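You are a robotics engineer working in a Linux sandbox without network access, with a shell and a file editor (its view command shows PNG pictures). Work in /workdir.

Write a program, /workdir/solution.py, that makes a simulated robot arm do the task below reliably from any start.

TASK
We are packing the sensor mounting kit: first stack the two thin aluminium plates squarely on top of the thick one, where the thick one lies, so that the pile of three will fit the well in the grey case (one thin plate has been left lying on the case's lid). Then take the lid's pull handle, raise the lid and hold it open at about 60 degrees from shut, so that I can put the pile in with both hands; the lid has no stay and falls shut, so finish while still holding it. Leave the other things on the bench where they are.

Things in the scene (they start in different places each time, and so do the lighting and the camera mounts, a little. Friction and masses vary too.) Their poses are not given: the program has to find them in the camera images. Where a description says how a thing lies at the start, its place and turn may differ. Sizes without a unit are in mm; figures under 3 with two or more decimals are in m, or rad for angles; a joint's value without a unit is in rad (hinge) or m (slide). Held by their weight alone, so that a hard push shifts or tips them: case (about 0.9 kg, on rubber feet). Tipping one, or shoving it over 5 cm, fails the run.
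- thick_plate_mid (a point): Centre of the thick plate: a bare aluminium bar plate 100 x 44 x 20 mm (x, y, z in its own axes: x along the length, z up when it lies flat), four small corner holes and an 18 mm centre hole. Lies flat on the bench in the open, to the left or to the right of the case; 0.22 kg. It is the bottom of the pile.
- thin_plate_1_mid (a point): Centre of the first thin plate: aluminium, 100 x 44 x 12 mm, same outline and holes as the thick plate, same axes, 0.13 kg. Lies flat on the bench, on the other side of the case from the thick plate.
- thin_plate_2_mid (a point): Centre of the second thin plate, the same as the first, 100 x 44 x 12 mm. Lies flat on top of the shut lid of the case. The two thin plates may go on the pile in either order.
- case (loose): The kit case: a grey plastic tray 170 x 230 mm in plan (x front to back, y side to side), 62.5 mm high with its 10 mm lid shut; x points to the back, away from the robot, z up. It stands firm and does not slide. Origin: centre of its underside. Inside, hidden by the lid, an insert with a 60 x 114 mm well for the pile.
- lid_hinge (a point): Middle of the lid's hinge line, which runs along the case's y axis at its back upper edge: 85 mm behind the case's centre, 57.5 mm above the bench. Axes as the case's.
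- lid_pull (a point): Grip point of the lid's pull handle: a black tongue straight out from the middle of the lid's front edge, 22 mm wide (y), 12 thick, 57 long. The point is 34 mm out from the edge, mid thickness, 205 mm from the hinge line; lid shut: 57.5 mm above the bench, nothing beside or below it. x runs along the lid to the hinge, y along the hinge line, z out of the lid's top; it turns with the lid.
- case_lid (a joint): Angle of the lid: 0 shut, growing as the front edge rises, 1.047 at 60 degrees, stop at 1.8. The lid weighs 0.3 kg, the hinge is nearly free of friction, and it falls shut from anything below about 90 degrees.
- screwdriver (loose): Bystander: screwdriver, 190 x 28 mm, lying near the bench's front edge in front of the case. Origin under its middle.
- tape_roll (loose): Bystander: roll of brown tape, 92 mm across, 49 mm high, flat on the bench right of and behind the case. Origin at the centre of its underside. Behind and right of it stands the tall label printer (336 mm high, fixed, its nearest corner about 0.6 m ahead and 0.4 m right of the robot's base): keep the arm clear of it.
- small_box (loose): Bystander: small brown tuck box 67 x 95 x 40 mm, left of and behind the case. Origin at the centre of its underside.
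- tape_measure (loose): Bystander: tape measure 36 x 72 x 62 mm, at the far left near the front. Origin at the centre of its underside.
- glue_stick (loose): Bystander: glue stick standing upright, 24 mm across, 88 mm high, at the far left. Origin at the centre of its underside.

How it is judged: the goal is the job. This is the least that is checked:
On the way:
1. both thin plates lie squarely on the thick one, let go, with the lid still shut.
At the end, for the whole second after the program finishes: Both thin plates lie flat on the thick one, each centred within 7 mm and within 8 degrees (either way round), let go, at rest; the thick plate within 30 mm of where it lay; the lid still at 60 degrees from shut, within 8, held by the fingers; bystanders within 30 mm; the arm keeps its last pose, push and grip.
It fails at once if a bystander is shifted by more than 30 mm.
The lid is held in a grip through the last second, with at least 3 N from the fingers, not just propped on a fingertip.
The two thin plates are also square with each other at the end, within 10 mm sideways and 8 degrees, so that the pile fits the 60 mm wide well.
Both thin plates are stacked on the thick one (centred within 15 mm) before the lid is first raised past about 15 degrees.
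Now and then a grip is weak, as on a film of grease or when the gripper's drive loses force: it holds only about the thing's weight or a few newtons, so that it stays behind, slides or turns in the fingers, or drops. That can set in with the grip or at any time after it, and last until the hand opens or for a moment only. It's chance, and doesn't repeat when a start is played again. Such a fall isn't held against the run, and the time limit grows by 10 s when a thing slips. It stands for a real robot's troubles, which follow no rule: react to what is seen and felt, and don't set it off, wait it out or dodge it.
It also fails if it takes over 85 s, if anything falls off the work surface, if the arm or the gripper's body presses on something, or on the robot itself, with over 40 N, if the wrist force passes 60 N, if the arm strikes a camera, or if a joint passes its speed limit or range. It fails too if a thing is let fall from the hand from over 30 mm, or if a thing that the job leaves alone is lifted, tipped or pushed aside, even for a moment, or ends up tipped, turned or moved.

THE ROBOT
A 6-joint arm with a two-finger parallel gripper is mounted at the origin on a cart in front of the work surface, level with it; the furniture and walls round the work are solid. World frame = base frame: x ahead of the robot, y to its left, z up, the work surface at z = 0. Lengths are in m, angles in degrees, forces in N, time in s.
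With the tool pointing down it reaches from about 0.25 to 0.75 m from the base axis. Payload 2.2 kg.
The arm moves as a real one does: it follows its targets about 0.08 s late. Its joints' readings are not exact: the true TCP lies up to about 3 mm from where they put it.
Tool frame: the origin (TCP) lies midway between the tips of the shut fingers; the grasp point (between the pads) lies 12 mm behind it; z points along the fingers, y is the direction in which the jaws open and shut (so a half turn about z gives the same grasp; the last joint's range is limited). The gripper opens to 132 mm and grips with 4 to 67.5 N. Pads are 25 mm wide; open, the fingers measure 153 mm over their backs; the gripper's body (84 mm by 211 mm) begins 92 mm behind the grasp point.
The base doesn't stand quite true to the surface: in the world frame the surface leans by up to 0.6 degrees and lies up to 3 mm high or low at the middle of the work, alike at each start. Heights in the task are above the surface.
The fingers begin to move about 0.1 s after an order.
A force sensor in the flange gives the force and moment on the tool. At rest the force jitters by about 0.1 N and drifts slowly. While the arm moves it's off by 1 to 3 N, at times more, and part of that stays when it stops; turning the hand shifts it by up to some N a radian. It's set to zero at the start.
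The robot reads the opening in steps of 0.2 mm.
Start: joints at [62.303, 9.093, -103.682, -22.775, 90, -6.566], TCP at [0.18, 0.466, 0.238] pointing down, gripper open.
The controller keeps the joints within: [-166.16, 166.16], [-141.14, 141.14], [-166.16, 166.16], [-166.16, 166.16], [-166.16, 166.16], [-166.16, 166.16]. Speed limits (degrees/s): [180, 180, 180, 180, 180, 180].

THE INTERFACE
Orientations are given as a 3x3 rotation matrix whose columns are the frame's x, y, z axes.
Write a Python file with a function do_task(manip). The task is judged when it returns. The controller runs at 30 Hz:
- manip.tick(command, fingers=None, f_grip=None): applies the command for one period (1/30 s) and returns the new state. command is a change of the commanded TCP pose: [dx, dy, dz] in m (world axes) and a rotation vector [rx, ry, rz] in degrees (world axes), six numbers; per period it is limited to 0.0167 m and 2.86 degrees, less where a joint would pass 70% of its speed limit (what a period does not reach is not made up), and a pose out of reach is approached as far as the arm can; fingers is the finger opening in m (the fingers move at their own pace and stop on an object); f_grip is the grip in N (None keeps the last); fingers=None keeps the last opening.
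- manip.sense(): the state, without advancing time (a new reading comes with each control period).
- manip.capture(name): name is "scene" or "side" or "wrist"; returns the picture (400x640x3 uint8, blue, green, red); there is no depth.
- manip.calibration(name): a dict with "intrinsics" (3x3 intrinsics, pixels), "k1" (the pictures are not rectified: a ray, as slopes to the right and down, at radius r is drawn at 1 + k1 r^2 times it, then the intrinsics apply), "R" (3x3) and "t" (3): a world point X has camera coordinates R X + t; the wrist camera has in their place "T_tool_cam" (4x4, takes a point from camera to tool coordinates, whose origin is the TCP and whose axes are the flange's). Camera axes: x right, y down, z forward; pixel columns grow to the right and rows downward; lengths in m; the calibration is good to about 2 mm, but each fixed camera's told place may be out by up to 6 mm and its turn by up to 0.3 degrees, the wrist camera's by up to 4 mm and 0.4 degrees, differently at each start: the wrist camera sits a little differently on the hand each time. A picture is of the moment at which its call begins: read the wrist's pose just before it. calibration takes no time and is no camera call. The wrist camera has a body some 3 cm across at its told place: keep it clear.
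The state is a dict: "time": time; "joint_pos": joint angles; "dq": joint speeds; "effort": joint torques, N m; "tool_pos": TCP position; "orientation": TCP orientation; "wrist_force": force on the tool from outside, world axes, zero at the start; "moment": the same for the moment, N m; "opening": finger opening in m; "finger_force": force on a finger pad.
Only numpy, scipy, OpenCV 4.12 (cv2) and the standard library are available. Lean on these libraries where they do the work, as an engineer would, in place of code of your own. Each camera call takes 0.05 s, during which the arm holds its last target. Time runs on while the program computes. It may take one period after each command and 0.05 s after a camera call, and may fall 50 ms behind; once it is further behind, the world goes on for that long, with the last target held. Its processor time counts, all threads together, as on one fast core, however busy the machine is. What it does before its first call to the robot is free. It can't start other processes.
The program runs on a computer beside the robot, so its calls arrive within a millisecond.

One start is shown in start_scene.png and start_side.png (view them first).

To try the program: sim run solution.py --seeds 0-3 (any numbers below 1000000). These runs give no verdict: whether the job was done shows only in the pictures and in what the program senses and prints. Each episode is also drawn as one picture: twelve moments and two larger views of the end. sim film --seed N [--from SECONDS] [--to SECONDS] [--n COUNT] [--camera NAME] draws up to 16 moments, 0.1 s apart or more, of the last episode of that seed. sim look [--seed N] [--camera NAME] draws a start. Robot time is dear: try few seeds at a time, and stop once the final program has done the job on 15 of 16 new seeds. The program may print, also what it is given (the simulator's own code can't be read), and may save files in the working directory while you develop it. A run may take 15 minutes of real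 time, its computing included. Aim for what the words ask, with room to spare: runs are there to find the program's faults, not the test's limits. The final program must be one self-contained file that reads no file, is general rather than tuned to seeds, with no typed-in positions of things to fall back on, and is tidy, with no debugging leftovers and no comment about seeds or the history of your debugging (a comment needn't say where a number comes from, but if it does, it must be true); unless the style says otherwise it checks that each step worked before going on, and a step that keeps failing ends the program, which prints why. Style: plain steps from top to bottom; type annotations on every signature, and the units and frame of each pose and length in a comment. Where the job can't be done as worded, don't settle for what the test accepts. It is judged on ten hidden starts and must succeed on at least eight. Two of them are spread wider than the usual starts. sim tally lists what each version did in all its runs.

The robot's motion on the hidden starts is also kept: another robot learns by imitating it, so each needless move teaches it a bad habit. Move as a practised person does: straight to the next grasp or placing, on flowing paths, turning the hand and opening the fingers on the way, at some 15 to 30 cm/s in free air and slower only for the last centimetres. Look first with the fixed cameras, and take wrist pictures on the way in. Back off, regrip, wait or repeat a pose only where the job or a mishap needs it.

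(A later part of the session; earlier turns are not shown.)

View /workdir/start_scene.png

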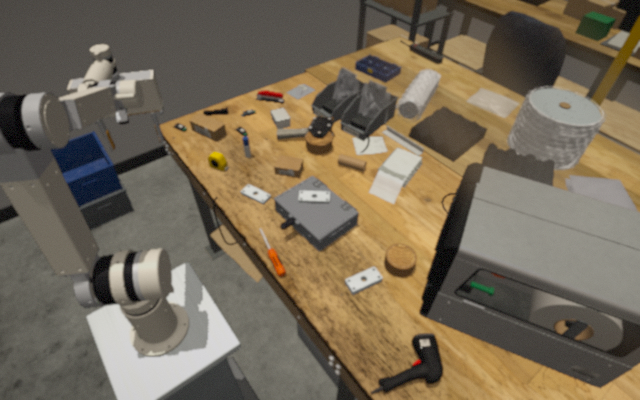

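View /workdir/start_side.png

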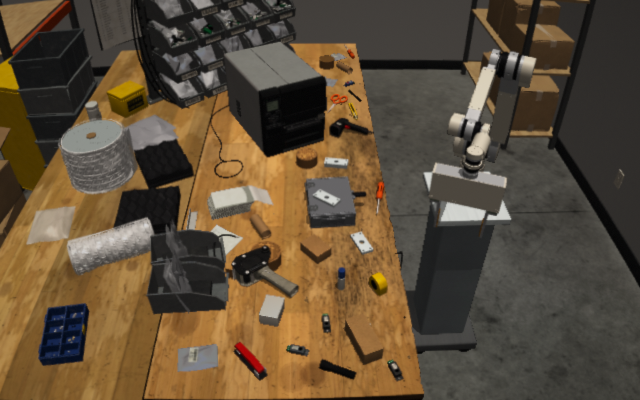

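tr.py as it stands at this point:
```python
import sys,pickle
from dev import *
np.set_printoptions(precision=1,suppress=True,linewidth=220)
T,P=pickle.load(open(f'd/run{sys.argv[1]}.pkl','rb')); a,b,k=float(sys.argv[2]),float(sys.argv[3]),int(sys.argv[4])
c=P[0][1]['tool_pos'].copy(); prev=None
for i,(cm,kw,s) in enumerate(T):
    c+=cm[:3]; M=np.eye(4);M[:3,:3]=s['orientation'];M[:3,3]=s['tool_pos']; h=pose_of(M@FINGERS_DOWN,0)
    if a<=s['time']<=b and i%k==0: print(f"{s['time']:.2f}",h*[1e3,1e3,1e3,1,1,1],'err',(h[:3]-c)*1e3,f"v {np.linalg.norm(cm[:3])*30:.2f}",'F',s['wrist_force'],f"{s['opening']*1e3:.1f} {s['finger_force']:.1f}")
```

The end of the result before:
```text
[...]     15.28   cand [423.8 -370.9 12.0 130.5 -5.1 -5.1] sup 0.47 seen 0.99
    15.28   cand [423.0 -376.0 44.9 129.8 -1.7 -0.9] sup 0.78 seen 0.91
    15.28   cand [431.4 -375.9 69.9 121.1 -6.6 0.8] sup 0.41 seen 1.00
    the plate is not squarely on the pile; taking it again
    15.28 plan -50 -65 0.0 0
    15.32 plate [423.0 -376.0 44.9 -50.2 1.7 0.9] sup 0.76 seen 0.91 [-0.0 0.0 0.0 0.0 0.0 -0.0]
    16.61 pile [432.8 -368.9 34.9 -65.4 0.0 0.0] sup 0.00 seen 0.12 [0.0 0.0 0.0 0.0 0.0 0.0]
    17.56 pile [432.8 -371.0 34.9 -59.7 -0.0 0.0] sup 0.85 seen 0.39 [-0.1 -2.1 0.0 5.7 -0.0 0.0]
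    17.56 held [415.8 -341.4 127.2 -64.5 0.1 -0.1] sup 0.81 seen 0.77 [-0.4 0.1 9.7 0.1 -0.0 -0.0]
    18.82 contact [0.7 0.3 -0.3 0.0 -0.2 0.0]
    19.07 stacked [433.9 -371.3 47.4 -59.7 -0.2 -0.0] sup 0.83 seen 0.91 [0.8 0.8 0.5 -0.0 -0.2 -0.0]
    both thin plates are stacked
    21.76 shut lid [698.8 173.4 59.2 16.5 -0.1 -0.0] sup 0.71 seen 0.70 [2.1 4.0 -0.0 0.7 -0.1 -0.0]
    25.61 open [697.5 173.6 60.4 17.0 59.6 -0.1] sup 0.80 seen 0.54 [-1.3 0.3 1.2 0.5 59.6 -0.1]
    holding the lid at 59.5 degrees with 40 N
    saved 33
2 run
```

```bash
cd /workdir; python3 tr.py 32 3.2 4.6 1; awk 'length>120{print FILENAME": "FNR": "length}' solution.py; cat solution.py | sed -n '1,75p'; wc -l solution.py
```

```bash
cd /workdir; sed -n '/^# -* the robot/,$p' solution.py | head -330
```

```text
3.22 [603.2 195.4  10.6  97.6  -0.1  -0.2] err [2.  0.1 5.8] v 0.04 F [-0.3  0.  -0.6] 66.0 0.0
3.25 [602.9 195.4   8.7  97.6  -0.1  -0.1] err [1.8 0.1 4.7] v 0.03 F [-1.   0.1  0.2] 66.0 0.0
3.28 [602.6 195.4   7.2  97.6  -0.1  -0.1] err [1.5 0.1 3.7] v 0.02 F [-0.9  0.4 -0.7] 66.0 0.0
3.32 [602.4 195.4   6.   97.6  -0.1  -0.1] err [1.3 0.1 2.8] v 0.01 F [-0.3 -0.1 -0.4] 66.0 0.0
3.35 [602.3 195.4   5.3  97.6  -0.1  -0.1] err [1.2 0.1 2.2] v 0.00 F [-0.7  0.3 -0.4] 66.0 0.0
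3.38 [602.2 195.3   4.8  97.6  -0.1  -0.1] err [1.1 0.  1.8] v 0.00 F [-0.6 -0.3 -0.3] 62.7 0.0
3.42 [602.1 195.3   4.6  97.6  -0.1  -0.1] err [1.  0.  1.6] v 0.00 F [-0.4  0.2  0.2] 56.4 0.0
3.45 [602.2 195.3   4.6  97.6  -0.1  -0.1] err [1.  0.  1.5] v 0.00 F [-0.4  0.3  0.5] 48.5 0.0
3.48 [602.1 195.3   4.6  97.6  -0.1  -0.1] err [1.  0.  1.5] v 0.00 F [ 0.3  0.6 -0.3] 43.6 40.0
3.52 [602.1 195.3   4.6  97.6  -0.1  -0.1] err [1.  0.  1.5] v 0.00 F [-0.4  0.3  0.5] 43.6 40.0
3.55 [602.1 195.3   4.5  97.6  -0.1  -0.1] err [1.  0.  1.2] v 0.01 F [-0.1  0.3  0.6] 43.6 40.0
3.58 [602.1 195.3   4.6  97.6  -0.1  -0.1] err [ 1.  -0.   0.6] v 0.02 F [0.2 0.5 0.8] 43.6 40.0
3.62 [602.1 195.3   4.5  97.6  -0.1  -0.1] err [ 1.  -0.  -0.7] v 0.04 F [0.  0.2 1.2] 43.6 40.0
3.65 [602.1 195.3   4.5  97.6  -0.1  -0.1] err [ 1.   0.  -2.9] v 0.06 F [-0.2  0.3  0.6] 43.7 25.5
3.68 [602.  195.3   4.5  97.6  -0.1  -0.1] err [ 0.9 -0.  -6. ] v 0.09 F [ 0.5  0.6 -0.6] 43.9 18.5
3.72 [601.4 195.2   4.8  97.6  -0.1   0.1] err [  0.3  -0.2 -10. ] v 0.13 F [ 0.6  0.4 -2.6] 43.9 17.1
3.75 [600.3 194.9   6.   97.6  -0.1   0.3] err [ -0.8  -0.4 -13.9] v 0.16 F [-0.4  1.1 -2.9] 43.9 16.8
3.78 [599.3 194.7   8.8  97.6  -0.1   0.5] err [ -1.8  -0.6 -17.2] v 0.18 F [-0.9  0.7 -3.2] 43.7 16.7
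3.82 [598.5 194.5  13.1  97.6  -0.1   0.6] err [ -2.6  -0.8 -19.6] v 0.20 F [-0.8  0.1 -2.7] 43.4 16.6
3.85 [597.8 194.4  18.4  97.6  -0.1   0.7] err [ -3.3  -0.9 -21.4] v 0.21 F [-0.9  0.2 -1.9] 29.9 0.0
3.88 [597.2 194.3  24.4  97.6  -0.1   0.7] err [ -3.9  -1.  -15.4] v 0.00 F [-1.3  1.1 -1. ] 14.8 0.0
3.92 [597.5 194.4  30.6  97.6  -0.1   0.6] err [-3.6 -0.9 -9.5] v 0.01 F [-0.9  1.1  1.2] 7.4 0.0
3.95 [598.7 194.6  35.3  97.6  -0.1   0.3] err [-2.4 -0.7 -5.4] v 0.02 F [-1.8  0.5  2. ] 3.6 0.0
3.98 [599.7 194.9  38.2  97.6  -0.1   0.1] err [-1.4 -0.5 -3.7] v 0.04 F [-0.9  0.2  1.5] 1.8 0.0
4.02 [600.  194.9  39.6  97.6  -0.1   0.1] err [-1.1 -0.4 -4. ] v 0.05 F [0.1 0.2 0.7] 0.8 0.0
4.05 [599.8 194.9  40.4  97.6  -0.1   0.2] err [-1.3 -0.4 -5.6] v 0.07 F [-0.3  0.1 -0.6] 0.5 0.0
4.08 [599.3 194.8  41.2  97.6  -0.1   0.3] err [-1.8 -0.6 -7.4] v 0.08 F [-0.5 -0.1 -1.5] 0.5 0.0
4.12 [599.  194.7  42.7  97.6  -0.1   0.4] err [-2.2 -0.6 -8.7] v 0.08 F [-0.9  0.4 -1.2] 3.6 0.0
4.15 [598.9 194.7  45.   97.6  -0.1   0.4] err [-2.2 -0.6 -9. ] v 0.08 F [-1.2  0.4 -1.7] 10.1 0.0
4.18 [599.2 194.8  48.   97.6  -0.1   0.4] err [-1.9 -0.6 -8.2] v 0.07 F [-1.5  0.2 -0.7] 18.0 0.0
4.22 [599.8 194.9  51.3  97.6  -0.1   0.3] err [-1.3 -0.4 -6.6] v 0.05 F [-1.  -0.2 -0.5] 26.6 0.0
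4.25 [600.5 195.   54.6  97.6  -0.1   0.2] err [-0.7 -0.3 -4.4] v 0.03 F [-0.5  0.6 -0.2] 35.6 0.0
4.28 [601.1 195.2  57.3  97.6  -0.1   0. ] err [-0.  -0.1 -2.2] v 0.02 F [-0.5  0.7  0.2] 44.9 0.0
4.32 [601.6 195.3  59.4  97.6  -0.1  -0.1] err [ 0.4 -0.  -0.3] v 0.01 F [-0.7  0.4  0.1] 54.1 0.0
4.35 [601.8 195.3  60.7  97.6  -0.1  -0.1] err [0.7 0.  0.9] v 0.00 F [-0.6  0.4  0.2] 60.2 0.0
4.38 [601.9 195.4  61.2  97.6  -0.1  -0.1] err [0.8 0.  1.4] v 0.00 F [-0.6  0.4  0.1] 63.0 0.0
4.42 [601.8 195.3  61.2  97.6  -0.1  -0.1] err [0.6 0.  1.4] v 0.00 F [-0.7 -0.1  0.2] 64.5 0.0
4.45 [601.6 195.3  61.1  97.6  -0.1  -0.1] err [ 0.5 -0.   1.3] v 0.00 F [-0.8 -0.1 -0.5] 65.3 0.0
4.48 [601.6 195.3  61.   97.6  -0.1  -0. ] err [ 0.4 -0.   1.3] v 0.00 F [-0.9  0.   0.1] 65.7 0.0
4.52 [601.5 195.3  61.   97.6  -0.1  -0. ] err [ 0.4 -0.   1.3] v 0.00 F [-0.7  0.3 -0.3] 65.8 0.0
4.55 [601.6 195.3  61.   97.6  -0.1  -0. ] err [ 0.4 -0.   1.3] v 0.00 F [-0.8  0.2  0.1] 65.8 0.0
solution.py: 561: 124
solution.py: 626: 121
solution.py: 632: 123
solution.py: 675: 124
solution.py: 726: 123
"""Stack two thin plates on the thick one, then raise the case's lid and hold it open.

Lengths are in m, angles in degrees, forces in N, times in s. A pose is the vector
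(x, y, z, yaw, pitch, roll), in the world frame unless a comment says otherwise.
  plate pose: centre of its top face, x along its length, z up.
  lid pose:   middle of the hinge line, x to the back; the pitch is the lid's angle.
  hand pose:  the TCP; at zero angles the fingers point down and the camera is at +x.
"""
import itertools
from collections import deque
from dataclasses import dataclass, replace
from typing import Any, Callable, Sequence

import cv2
import numpy as np
from scipy.spatial.transform import Rotation

Array = np.ndarray
X, Y, Z, YAW, PITCH, ROLL = range(6)

# The things (m).
PLATE_LENGTH, PLATE_WIDTH = 0.100, 0.044
THICK, THIN = 0.020, 0.012
PLATE_HOLES = [(0.0, 0.0, 0.0093)] + [(x, y, 0.0042) for x in (-0.042, 0.042) for y in (-0.014, 0.014)]  # x, y, radius
LID_DEPTH, LID_WIDTH, LID_TOP, HINGE_HEIGHT = 0.170, 0.230, 0.0625, 0.0575
HANDLE_LENGTH, HANDLE_WIDTH, HANDLE_THICKNESS = 0.057, 0.022, 0.012
PULL_RADIUS = 0.205  # hinge line to the handle's grip point

# The fixed furniture (m, world frame).
SURFACE = (-0.0013, 0.0055, -0.005)  # the bench's top, measured by touch: z = a + b x + c y
PRINTER = np.array([0.58, -0.395, 0.0, 27.0, 0.0, 0.0])  # its nearest corner; it fills x > 0, y < 0 of this pose
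PRINTER_GAP = 0.015  # wanted between it and the hand

# The hand (m, hand frame).
PAD_HALF_WIDTH, PAD_THICKNESS, PAD_BOTTOM, PAD_TOP = 0.0115, 0.003, 0.0025, 0.0618
FINGER_BOX = (0.015, 0.015, 0.105)  # half width, thickness and length of a box round one finger
BODY_BOX = (0.011, 0.106, 0.104)  # half sizes in x and y of the gripper body's underside, and its z
BULK = np.array([(x, y, z) for x in np.linspace(-0.042, 0.042, 7) for y in np.linspace(-0.106, 0.106, 17)
                 for z in (0.104, 0.18)]
                + [(x, y, 0.2) for x in (0.07, 0.1) for y in (-0.02, 0.02)])  # points on the body and the camera
FINGERS_DOWN = np.diag([1.0, -1.0, -1.0, 1.0])  # hand frame <-> the robot's tool frame

# The arm (m): shoulder height, wrist link, wrist to TCP, and the sideways offset of the wrist.
SHOULDER_HEIGHT, WRIST_LINK, TOOL_LENGTH, WRIST_OFFSET = 0.2472, 0.1677, 0.2614, 0.0572
ARM_SPAN = 0.625  # the farthest that the fourth joint is taken from the shoulder
TWIST_LIMIT = 155.0  # degrees of the last joint that are used

# The motion.
PERIOD = 1 / 30
FAST, LIFT, SLOW, CREEP = 0.28, 0.22, 0.08, 0.012  # m/s
TURN_RATE, TILT_RATE = 70.0, 34.0  # degrees/s
TRAVEL_HEIGHT = 0.110  # world z of the TCP, clear of everything in the working area
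PLATE_PLAY, HANDLE_PLAY = 0.022, 0.030  # how much wider than the thing the fingers open
PLATE_DEPTH, HANDLE_DEPTH = 0.010, 0.015  # fingertips past the plate's top, past the handle's middle
GRIP = 40.0  # N
LID_ANGLE = 60.0
SQUARE_SHIFT, SQUARE_TURN = 0.004, 4.0  # how far a stacked plate may lie off the thick one
ATTEMPTS = 5

# Weights on (blue, green, red) under which a thing is brighter than what lies round it.
GREY = (1.0, 0.0, -0.4)  # against wood
BRIGHT = (1.0, 0.0, -0.2)  # against wood or the lid
BLACK, ORANGE = (0.0, 0.0, -0.7), (-1.0, 0.0, 1.0)
PICTURE = (400, 640)  # rows, columns
CELL = 0.004  # m per pixel of a top-down picture


class StepFailed(Exception):
    """A step that the program cannot put right."""


class Mishap(Exception):
    """A step that went wrong and is worth another attempt."""


1013 solution.py
```

```text
# ---------------------------------------------------------------- the robot

class Robot:
    """The hand follows a lead point that runs along a route of straight legs. The command is a
    moving average of the lead point, which rounds the corners and eases every start and stop."""

    EASING = np.hanning(15)[1:-1] / np.hanning(15).sum()

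    def __init__(self, manip: Any) -> None:
        self.manip = manip
        self.state = manip.sense()
        self.command = pose()
        self.command = self.hand
        self.trail = deque([self.command] * len(self.EASING), maxlen=len(self.EASING))
        self.route: list[tuple[Array, float]] = []  # hand pose, speed (m/s)
        self.opening = self.state["opening"]  # m, of the fingers when they are not shut
        self.shut = False
        self.held_width: float | None = None  # while set, losing the thing raises a Mishap
        self.rail: Array | None = None  # while set, the hand is kept in the xz plane of this pose
        self.trim = np.zeros(3)  # m, world; added to the command to that end, against the joints' friction
        self.forces = deque([self.state["wrist_force"]] * 4, maxlen=4)
        self.lens = manip.calibration("wrist")
        self.camera = FINGERS_DOWN @ self.lens["T_tool_cam"]  # camera to hand frame

    @property
    def hand(self) -> Array:
        """The measured hand pose."""
        tool = np.eye(4)
        tool[:3, :3], tool[:3, 3] = self.state["orientation"], self.state["tool_pos"]
        return pose_of(tool @ FINGERS_DOWN, self.command[YAW])

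    @property
    def lead(self) -> Array:
        return self.trail[-1]

    def is_near(self, p: Array, distance: float) -> bool:
        return bool(np.linalg.norm(self.hand[:3] - p[:3]) < distance)

    def step(self) -> None:
        """One control period."""
        lead, time_left = self.lead, PERIOD
        while self.route and time_left > 0:
            goal, speed = self.route[0]
            time_needed = leg_time(lead, goal, speed)
            if time_needed <= time_left:
                lead = self.route.pop(0)[0]
            else:
                lead = lead + (goal - lead) * time_left / time_needed
            time_left -= time_needed
        self.trail.append(lead)
        target = self.EASING @ np.array(self.trail)
        turn = Rotation.from_matrix(matrix(target)[:3, :3] @ matrix(self.command)[:3, :3].T)
        nudge = -0.06 * self.trim
        if self.rail is not None:
            nudge -= 0.25 * relative(self.rail, self.hand)[Y] * matrix(self.rail)[:3, Y]
        self.state = self.manip.tick(np.r_[target[:3] - self.command[:3] + nudge, turn.as_rotvec(degrees=True)],
                                     fingers=0.0 if self.shut else self.opening, f_grip=GRIP)
        self.command, self.trim = target, self.trim + nudge
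        self.forces.append(self.state["wrist_force"])
        if self.held_width is not None and abs(self.state["opening"] - self.held_width) > 0.004:
            self.held_width = None
            self.stop(self.command)
            raise Mishap("it slipped out of the fingers")

    def run(self, until: Callable[[], bool] = lambda: False) -> bool:
        """Follows the route; True if `until` came true before its end."""
        while not until():
            if not self.route and leg_time(self.command, self.lead, FAST) < 0.001:
                return False
            self.step()
        return True

    def feeler(self, force: float) -> Callable[[], bool]:
        """A test for something pushing the hand up with `force` (N) more than now; it stops the hand there."""
        at_rest = np.mean(self.forces, axis=0)[Z]

        def touching() -> bool:
            if self.state["wrist_force"][Z] - at_rest < force:
                return False
            self.stop(changed(self.command, Z, self.hand[Z]))
            return True

        return touching

    def wait(self, seconds: float, until: Callable[[], bool] = lambda: False) -> None:
        for _ in range(round(seconds / PERIOD)):
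            if until():
                return
            self.step()

    def stop(self, at: Array) -> None:
        """Drops the route and stays at this hand pose."""
        self.route = []
        self.trail.extend([at] * len(self.trail))

    def travel(self, goal: Array, speed: float = FAST) -> None:
        """Sets a route to a hand pose above the things, rising first if the hand is down among them."""
        clear = min(TRAVEL_HEIGHT, goal[Z])
        self.route = [(changed(self.lead, Z, clear), LIFT)] if self.lead[Z] < clear - 0.005 else []
        self.route.append((goal, speed))

    def set_opening(self, opening: float) -> None:
        """Sets the open fingers' width (m) on the way; it narrows only once they are above the things."""
        if opening < self.opening:
            self.run(lambda: self.hand[Z] > TRAVEL_HEIGHT - 0.03)
        self.opening = opening

    def descend_and_grip(self, width: float) -> None:
        """Follows the route down to its end, shuts the fingers on a thing of this width (m) and checks the grip."""
        touching, bottom = self.feeler(8.0), (self.route[-1][0] if self.route else self.lead)[Z]

        def check_free() -> bool:
            if touching() and self.hand[Z] > bottom + 0.006:
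                raise Blocked("the fingers came down on something")
            return True

        self.run(lambda: check_free() and self.command[Z] < bottom + 0.001)
        self.shut = True
        self.wait(0.8, lambda: check_free() and self.state["finger_force"] > 0.8 * GRIP)
        if abs(self.state["opening"] - width) > 0.003 or self.state["finger_force"] < 0.5 * GRIP:
            raise Mishap(f"no firm grip: {1000 * self.state['opening']:.0f} mm, {self.state['finger_force']:.0f} N")
        self.held_width = width

    def release(self) -> None:
        """Opens the fingers and waits until they are most of the way there."""
        self.held_width, self.shut = None, False
        self.wait(0.8, lambda: self.state["opening"] > self.opening - 0.01)

    def fixed_view(self, name: str) -> View:
        lens, from_world = self.manip.calibration(name), np.eye(4)
        from_world[:3, :3], from_world[:3, 3] = lens["R"], lens["t"]
        return View(np.float32(self.manip.capture(name)), lens["intrinsics"], np.array([lens["k1"], 0, 0, 0]),
                    from_world, np.ones(PICTURE, np.uint8))

    def wrist_frame(self, held: Array | None = None) -> View:
        """What the wrist camera can see from here, without a picture; `held` is a plate in the hand frame."""
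        hand, gap = self.hand, self.state["opening"] / 2 - 0.001
        view = View(np.empty(0), self.lens["intrinsics"], np.array([self.lens["k1"], 0, 0, 0]),
                    np.linalg.inv(matrix(hand) @ self.camera), np.ones(PICTURE, np.uint8))
        x, y, z = BODY_BOX
        view.hide(hand, (-x, -y, z), (x, y, z))
        x, y, z = FINGER_BOX
        for side in (-1, 1):
            view.hide(hand, (-x, side * gap, 0), (x, side * (gap + y), z))
        if held is not None:
            x, y = PLATE_LENGTH / 2 + 0.003, PLATE_WIDTH / 2 + 0.002
            view.hide(compose(hand, held), (-x, -y, -THIN), (x, y, 0))
        return view

    def wrist_view(self) -> View:
        self.state = self.manip.sense()
        image = np.float32(self.manip.capture("wrist"))
        return replace(self.wrist_frame(), image=image)

    def run_into_view(self, model: Model, thing: Array, goal: Array, share: float) -> None:
        """Follows the route until the hand nears the pose `goal` and this share of the thing shows."""
        def in_view() -> bool:
            view = self.wrist_frame()
            return view.sees(view.project(apply(matrix(thing), model(view.eye(thing))[:, :3]))).mean() >= share

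        self.run(lambda: self.is_near(goal, 0.055) and in_view())

    def calibrate_wrist_camera(self) -> None:
        """Corrects the camera's place on the hand by where it sees the finger pads."""
        view = self.wrist_view()
        hues = replace(view, image=150 * view.image / (view.image[..., 2:] + 10), from_world=np.linalg.inv(self.camera),
                       clear=np.ones(PICTURE, np.uint8))
        pads = fit(hues, pad_model(self.state["opening"]), pose(), pose(0.003, 0.003, 0.003, 0.4, 0.25, 0.25), (0.006, 0.3))
        if not pads.good:
            raise StepFailed("the wrist camera does not show the finger pads")
        self.camera = np.linalg.inv(matrix(pads.pose)) @ self.camera


def leg_time(a: Array, b: Array, speed: float) -> float:
    """Seconds that the lead point takes between two hand poses at this speed (m/s)."""
    change = abs(b - a)
    return float(max(np.linalg.norm(change[:3]) / speed, change[YAW] / TURN_RATE, max(change[PITCH:]) / TILT_RATE))


def arm_angle_and_span(hand: Array) -> tuple[float, float]:
    """For a hand pose: the first joint's angle (degrees), and the distance (m) from shoulder to fourth joint."""
    up = matrix(hand)[:3, Z]
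    wrist = hand[:3] + TOOL_LENGTH * up
    angle = np.arctan2(wrist[Y], wrist[X]) - np.arcsin(WRIST_OFFSET / np.hypot(*wrist[:2]))
    in_plane = np.array([[np.cos(angle), np.sin(angle), 0], [0, 0, 1]])  # outwards, upwards
    back = np.array([[0, -1], [1, 0]]) @ in_plane @ up
    joint = in_plane @ wrist + WRIST_LINK * back / np.linalg.norm(back) - (0, SHOULDER_HEIGHT)
    return float(np.degrees(angle)), float(np.linalg.norm(joint))


# ---------------------------------------------------------------- the bench

@dataclass
class Bench:
    """What is known of the things; all poses are in the world frame."""
    lid: Array
    thick: Array
    loose: list[Array]  # the thin plates still to be stacked, the next one first
    thick_measured: bool = False  # by the wrist camera, since the last mishap

    @property
    def pile_height(self) -> float:
        return THICK + THIN * (2 - len(self.loose))

    @property
    def pile_top(self) -> Array:
        return raised(self.thick, self.pile_height - THICK)


def survey(robot: Robot) -> tuple[Array, Array, Array, Array, float]:
    """From the fixed cameras: the lid, the plates left of, on and right of the case, and the evidence
    that the left one is the thick one (about 1 if it plainly is, about -1 if the right one is)."""
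    views = [robot.fixed_view("scene"), robot.fixed_view("side")]
    ahead = pose(x=0.5)  # the middle of the arm's reach
    rough = spot_lid(views, ahead, 0.25)
    fits = [fit(view, lid_model, rough, pose(0.01, 0.01, 0.0003, 3, 0.01, 0.01), (0.015, 4)) for view in views]
    if not any(f.good for f in fits):
        raise StepFailed("the case is not to be seen")
    lid = resting(np.mean([f.pose for f in fits if f.good], axis=0), HINGE_HEIGHT)
    case = compose(lid, pose(x=-LID_DEPTH / 2))

    def measure(name: str, matches: list[tuple[float, Array]], top: float, height: float) -> list[Fit]:
        """The best match fitted in each view as a plate of this height with its top at z = `top`."""
        if not matches:
            raise StepFailed(f"no plate is to be seen {name} the case")
        guess = changed(max(matches, key=lambda match: match[0])[1], Z, top)
        return [fit(view, plate_model(height, distant=True), guess, pose(0.02, 0.02, 0.0003, 6, 0.01, 0.01), (0.025, 9))
                for view in views]

    def on_case(p: Array, margin: float) -> bool:
        return bool(np.all(abs(relative(case, p)[:2]) < np.array([LID_DEPTH, LID_WIDTH]) / 2 + margin))

    on_lid = [m for view in views for m in spot_plates(view, changed(case, Z, LID_TOP + THIN), 0.14) if on_case(m[1], 0)]
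    middle = measure("on", on_lid, LID_TOP + THIN, THIN)
    # Each camera also shows the lid's plate in front of the bench beside the case; that is no plate.
    beside = [(score, p) for view in views for score, p in spot_plates(view, changed(ahead, Z, (THICK + THIN) / 2), 0.5)
              if 0.3 < p[X] < 0.7 and not on_case(p, 0.02)
              and np.linalg.norm(np.diff(view.project(np.array([p[:3], middle[0].pose[:3]])), axis=0)) > 12]
    sides = [("left of", [m for m in beside if m[1][Y] > case[Y]]), ("right of", [m for m in beside if m[1][Y] < case[Y]])]

    def misfit(plates: list[list[Fit]]) -> float:
        """At the right heights the edges fit, and the two cameras differ alike on all three plates."""
        parallax = [scene.pose[Y] - side.pose[Y] for scene, side in plates + [middle]]
        return np.std(parallax) / 0.02 - sum(f.support for fits in plates for f in fits)

    cases = {left_thick: [measure(*side, height, height) for side, height in zip(sides, (THICK, THIN)[::step])]
             for left_thick, step in ((True, 1), (False, -1))}
    evidence = misfit(cases[False]) - misfit(cases[True])
    left, right, centre = [np.average([f.pose for f in fits], axis=0, weights=[f.support ** 2 + 1e-6 for f in fits])
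                           for fits in cases[evidence > 0] + [middle]]
    return lid, left, centre, right, evidence


def assign(lid: Array, left: Array, middle: Array, right: Array, left_thick: bool) -> Bench:
    """The plates' parts in the job; the thin ones are taken in the order in which the hand comes to them."""
    middle = resting(middle, LID_TOP + THIN)
    if left_thick:
        return Bench(lid, resting(left, THICK), [middle, resting(right, THIN)])
    return Bench(lid, resting(right, THICK), [resting(left, THIN), middle])


# ---------------------------------------------------------------- planning

def on_plate(plate: Array, turn: float, tilt: float) -> Array:
    """The hand pose that grips a plate by its sides (turn 0) or its ends (turn 90), leaning by `tilt`
    about the jaws' axis."""
    depth = PLATE_DEPTH - PAD_HALF_WIDTH * abs(np.sin(np.radians(tilt)))
    return pose(plate[X], plate[Y], plate[Z] - depth, plate[YAW] + turn, tilt)


def grip_width(turn: float) -> float:
    return PLATE_LENGTH if turn else PLATE_WIDTH


def obstruction(bench: Bench, turn: float) -> float:
    """How much (0 and up) of the fingers' room round the next plate is taken by the case and the other plates."""
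    hand, top = on_plate(bench.loose[0], turn, 0), LID_TOP - HINGE_HEIGHT
    reach = (grip_width(turn) + PLATE_PLAY) / 2 + np.array([0, 0.005, 0.011])
    tips = apply(matrix(hand), np.array([(x, y, 0) for x in (-0.013, 0, 0.013) for y in (*reach, *-reach)]))
    solids = [(level(p), PLATE_LENGTH / 2, PLATE_WIDTH / 2) for p in (bench.pile_top, *bench.loose[1:])]
    solids += [(compose(bench.lid, pose(x=-LID_DEPTH / 2, z=top)), LID_DEPTH / 2, LID_WIDTH / 2),
               (compose(bench.lid, pose(x=-LID_DEPTH, z=top)), HANDLE_LENGTH, HANDLE_WIDTH / 2)]  # top's centre, half sizes
    share = 0.0
    for centre, half_x, half_y in solids:
        x, y, z = apply(np.linalg.inv(matrix(centre)), tips).T
        share += np.mean((abs(x) < half_x) & (abs(y) < half_y) & (z < -0.003))
    return share


def hover(hand: Array) -> Array:
    """The hand pose from which to go down to this one."""
    return changed(hand, Z, max(TRAVEL_HEIGHT, hand[Z] + 0.055))


def crowding(hand: Array) -> float:
    """By how much (m) the hand comes closer to the printer than it should; 0 if it doesn't."""
    if apart(hand, PRINTER) > 0.25:
        return 0.0
    outside = apply(np.linalg.inv(matrix(PRINTER)) @ matrix(hand), BULK)[:, :2] * (-1, 1)
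    gaps = np.linalg.norm(outside.clip(0), axis=1) + outside.max(1).clip(None, 0)
    return max(0.0, PRINTER_GAP - gaps.min())


def viewpoint(hand: Array, back: float) -> Array:
    """A hand pose `back` (m) behind this one, or beside it if the printer is in the way."""
    shifts = [pose(x=-back), pose(x=-0.02, y=0.07), pose(x=-0.02, y=-0.07)]
    return min((changed(compose(level(hand), shift), PITCH, hand[PITCH]) for shift in shifts), key=crowding)


def hidden_on_the_way(start: Array, end: Array) -> bool:
    """Does the hand come backwards to `end`, so that it hides the place from its own camera?"""
    return relative(level(end), start)[X] > 0.3 * apart(end, start)


def plan_transfer(start: Array, bench: Bench, next_turn: float) -> tuple[float, float, float]:
    """The hand's yaw at the next plate, its yaw at the pile and its tilt at both: clear of the
    printer, and with the least turning over the rest of the job."""
    def ways_round(plate: Array, turn: float) -> list[Array]:
        yaws = (plate[YAW] + turn) % 180 + np.array([-360, -180, 0, 180])
        ahead = arm_angle_and_span(level(plate))[0]
        return [changed(plate, YAW, yaw) for yaw in yaws if abs(yaw - ahead) < TWIST_LIMIT]

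    def move_cost(a: Array, b: Array) -> float:
        """Roughly in seconds."""
        crowded = max(crowding(a + share * (b - a)) for share in (0, 0.08, 0.2, 0.8, 0.92, 1))
        return leg_time(a, b, FAST) + 0.5 * abs(b[YAW] - a[YAW]) / TURN_RATE + 500 * crowded

    def transfer(plate: Array, pile: Array) -> tuple[float, Array, Array]:
        """Its cost, and the hand poses at both ends."""
        upright = on_plate(plate, 0, 0), on_plate(pile, 0, 0)
```

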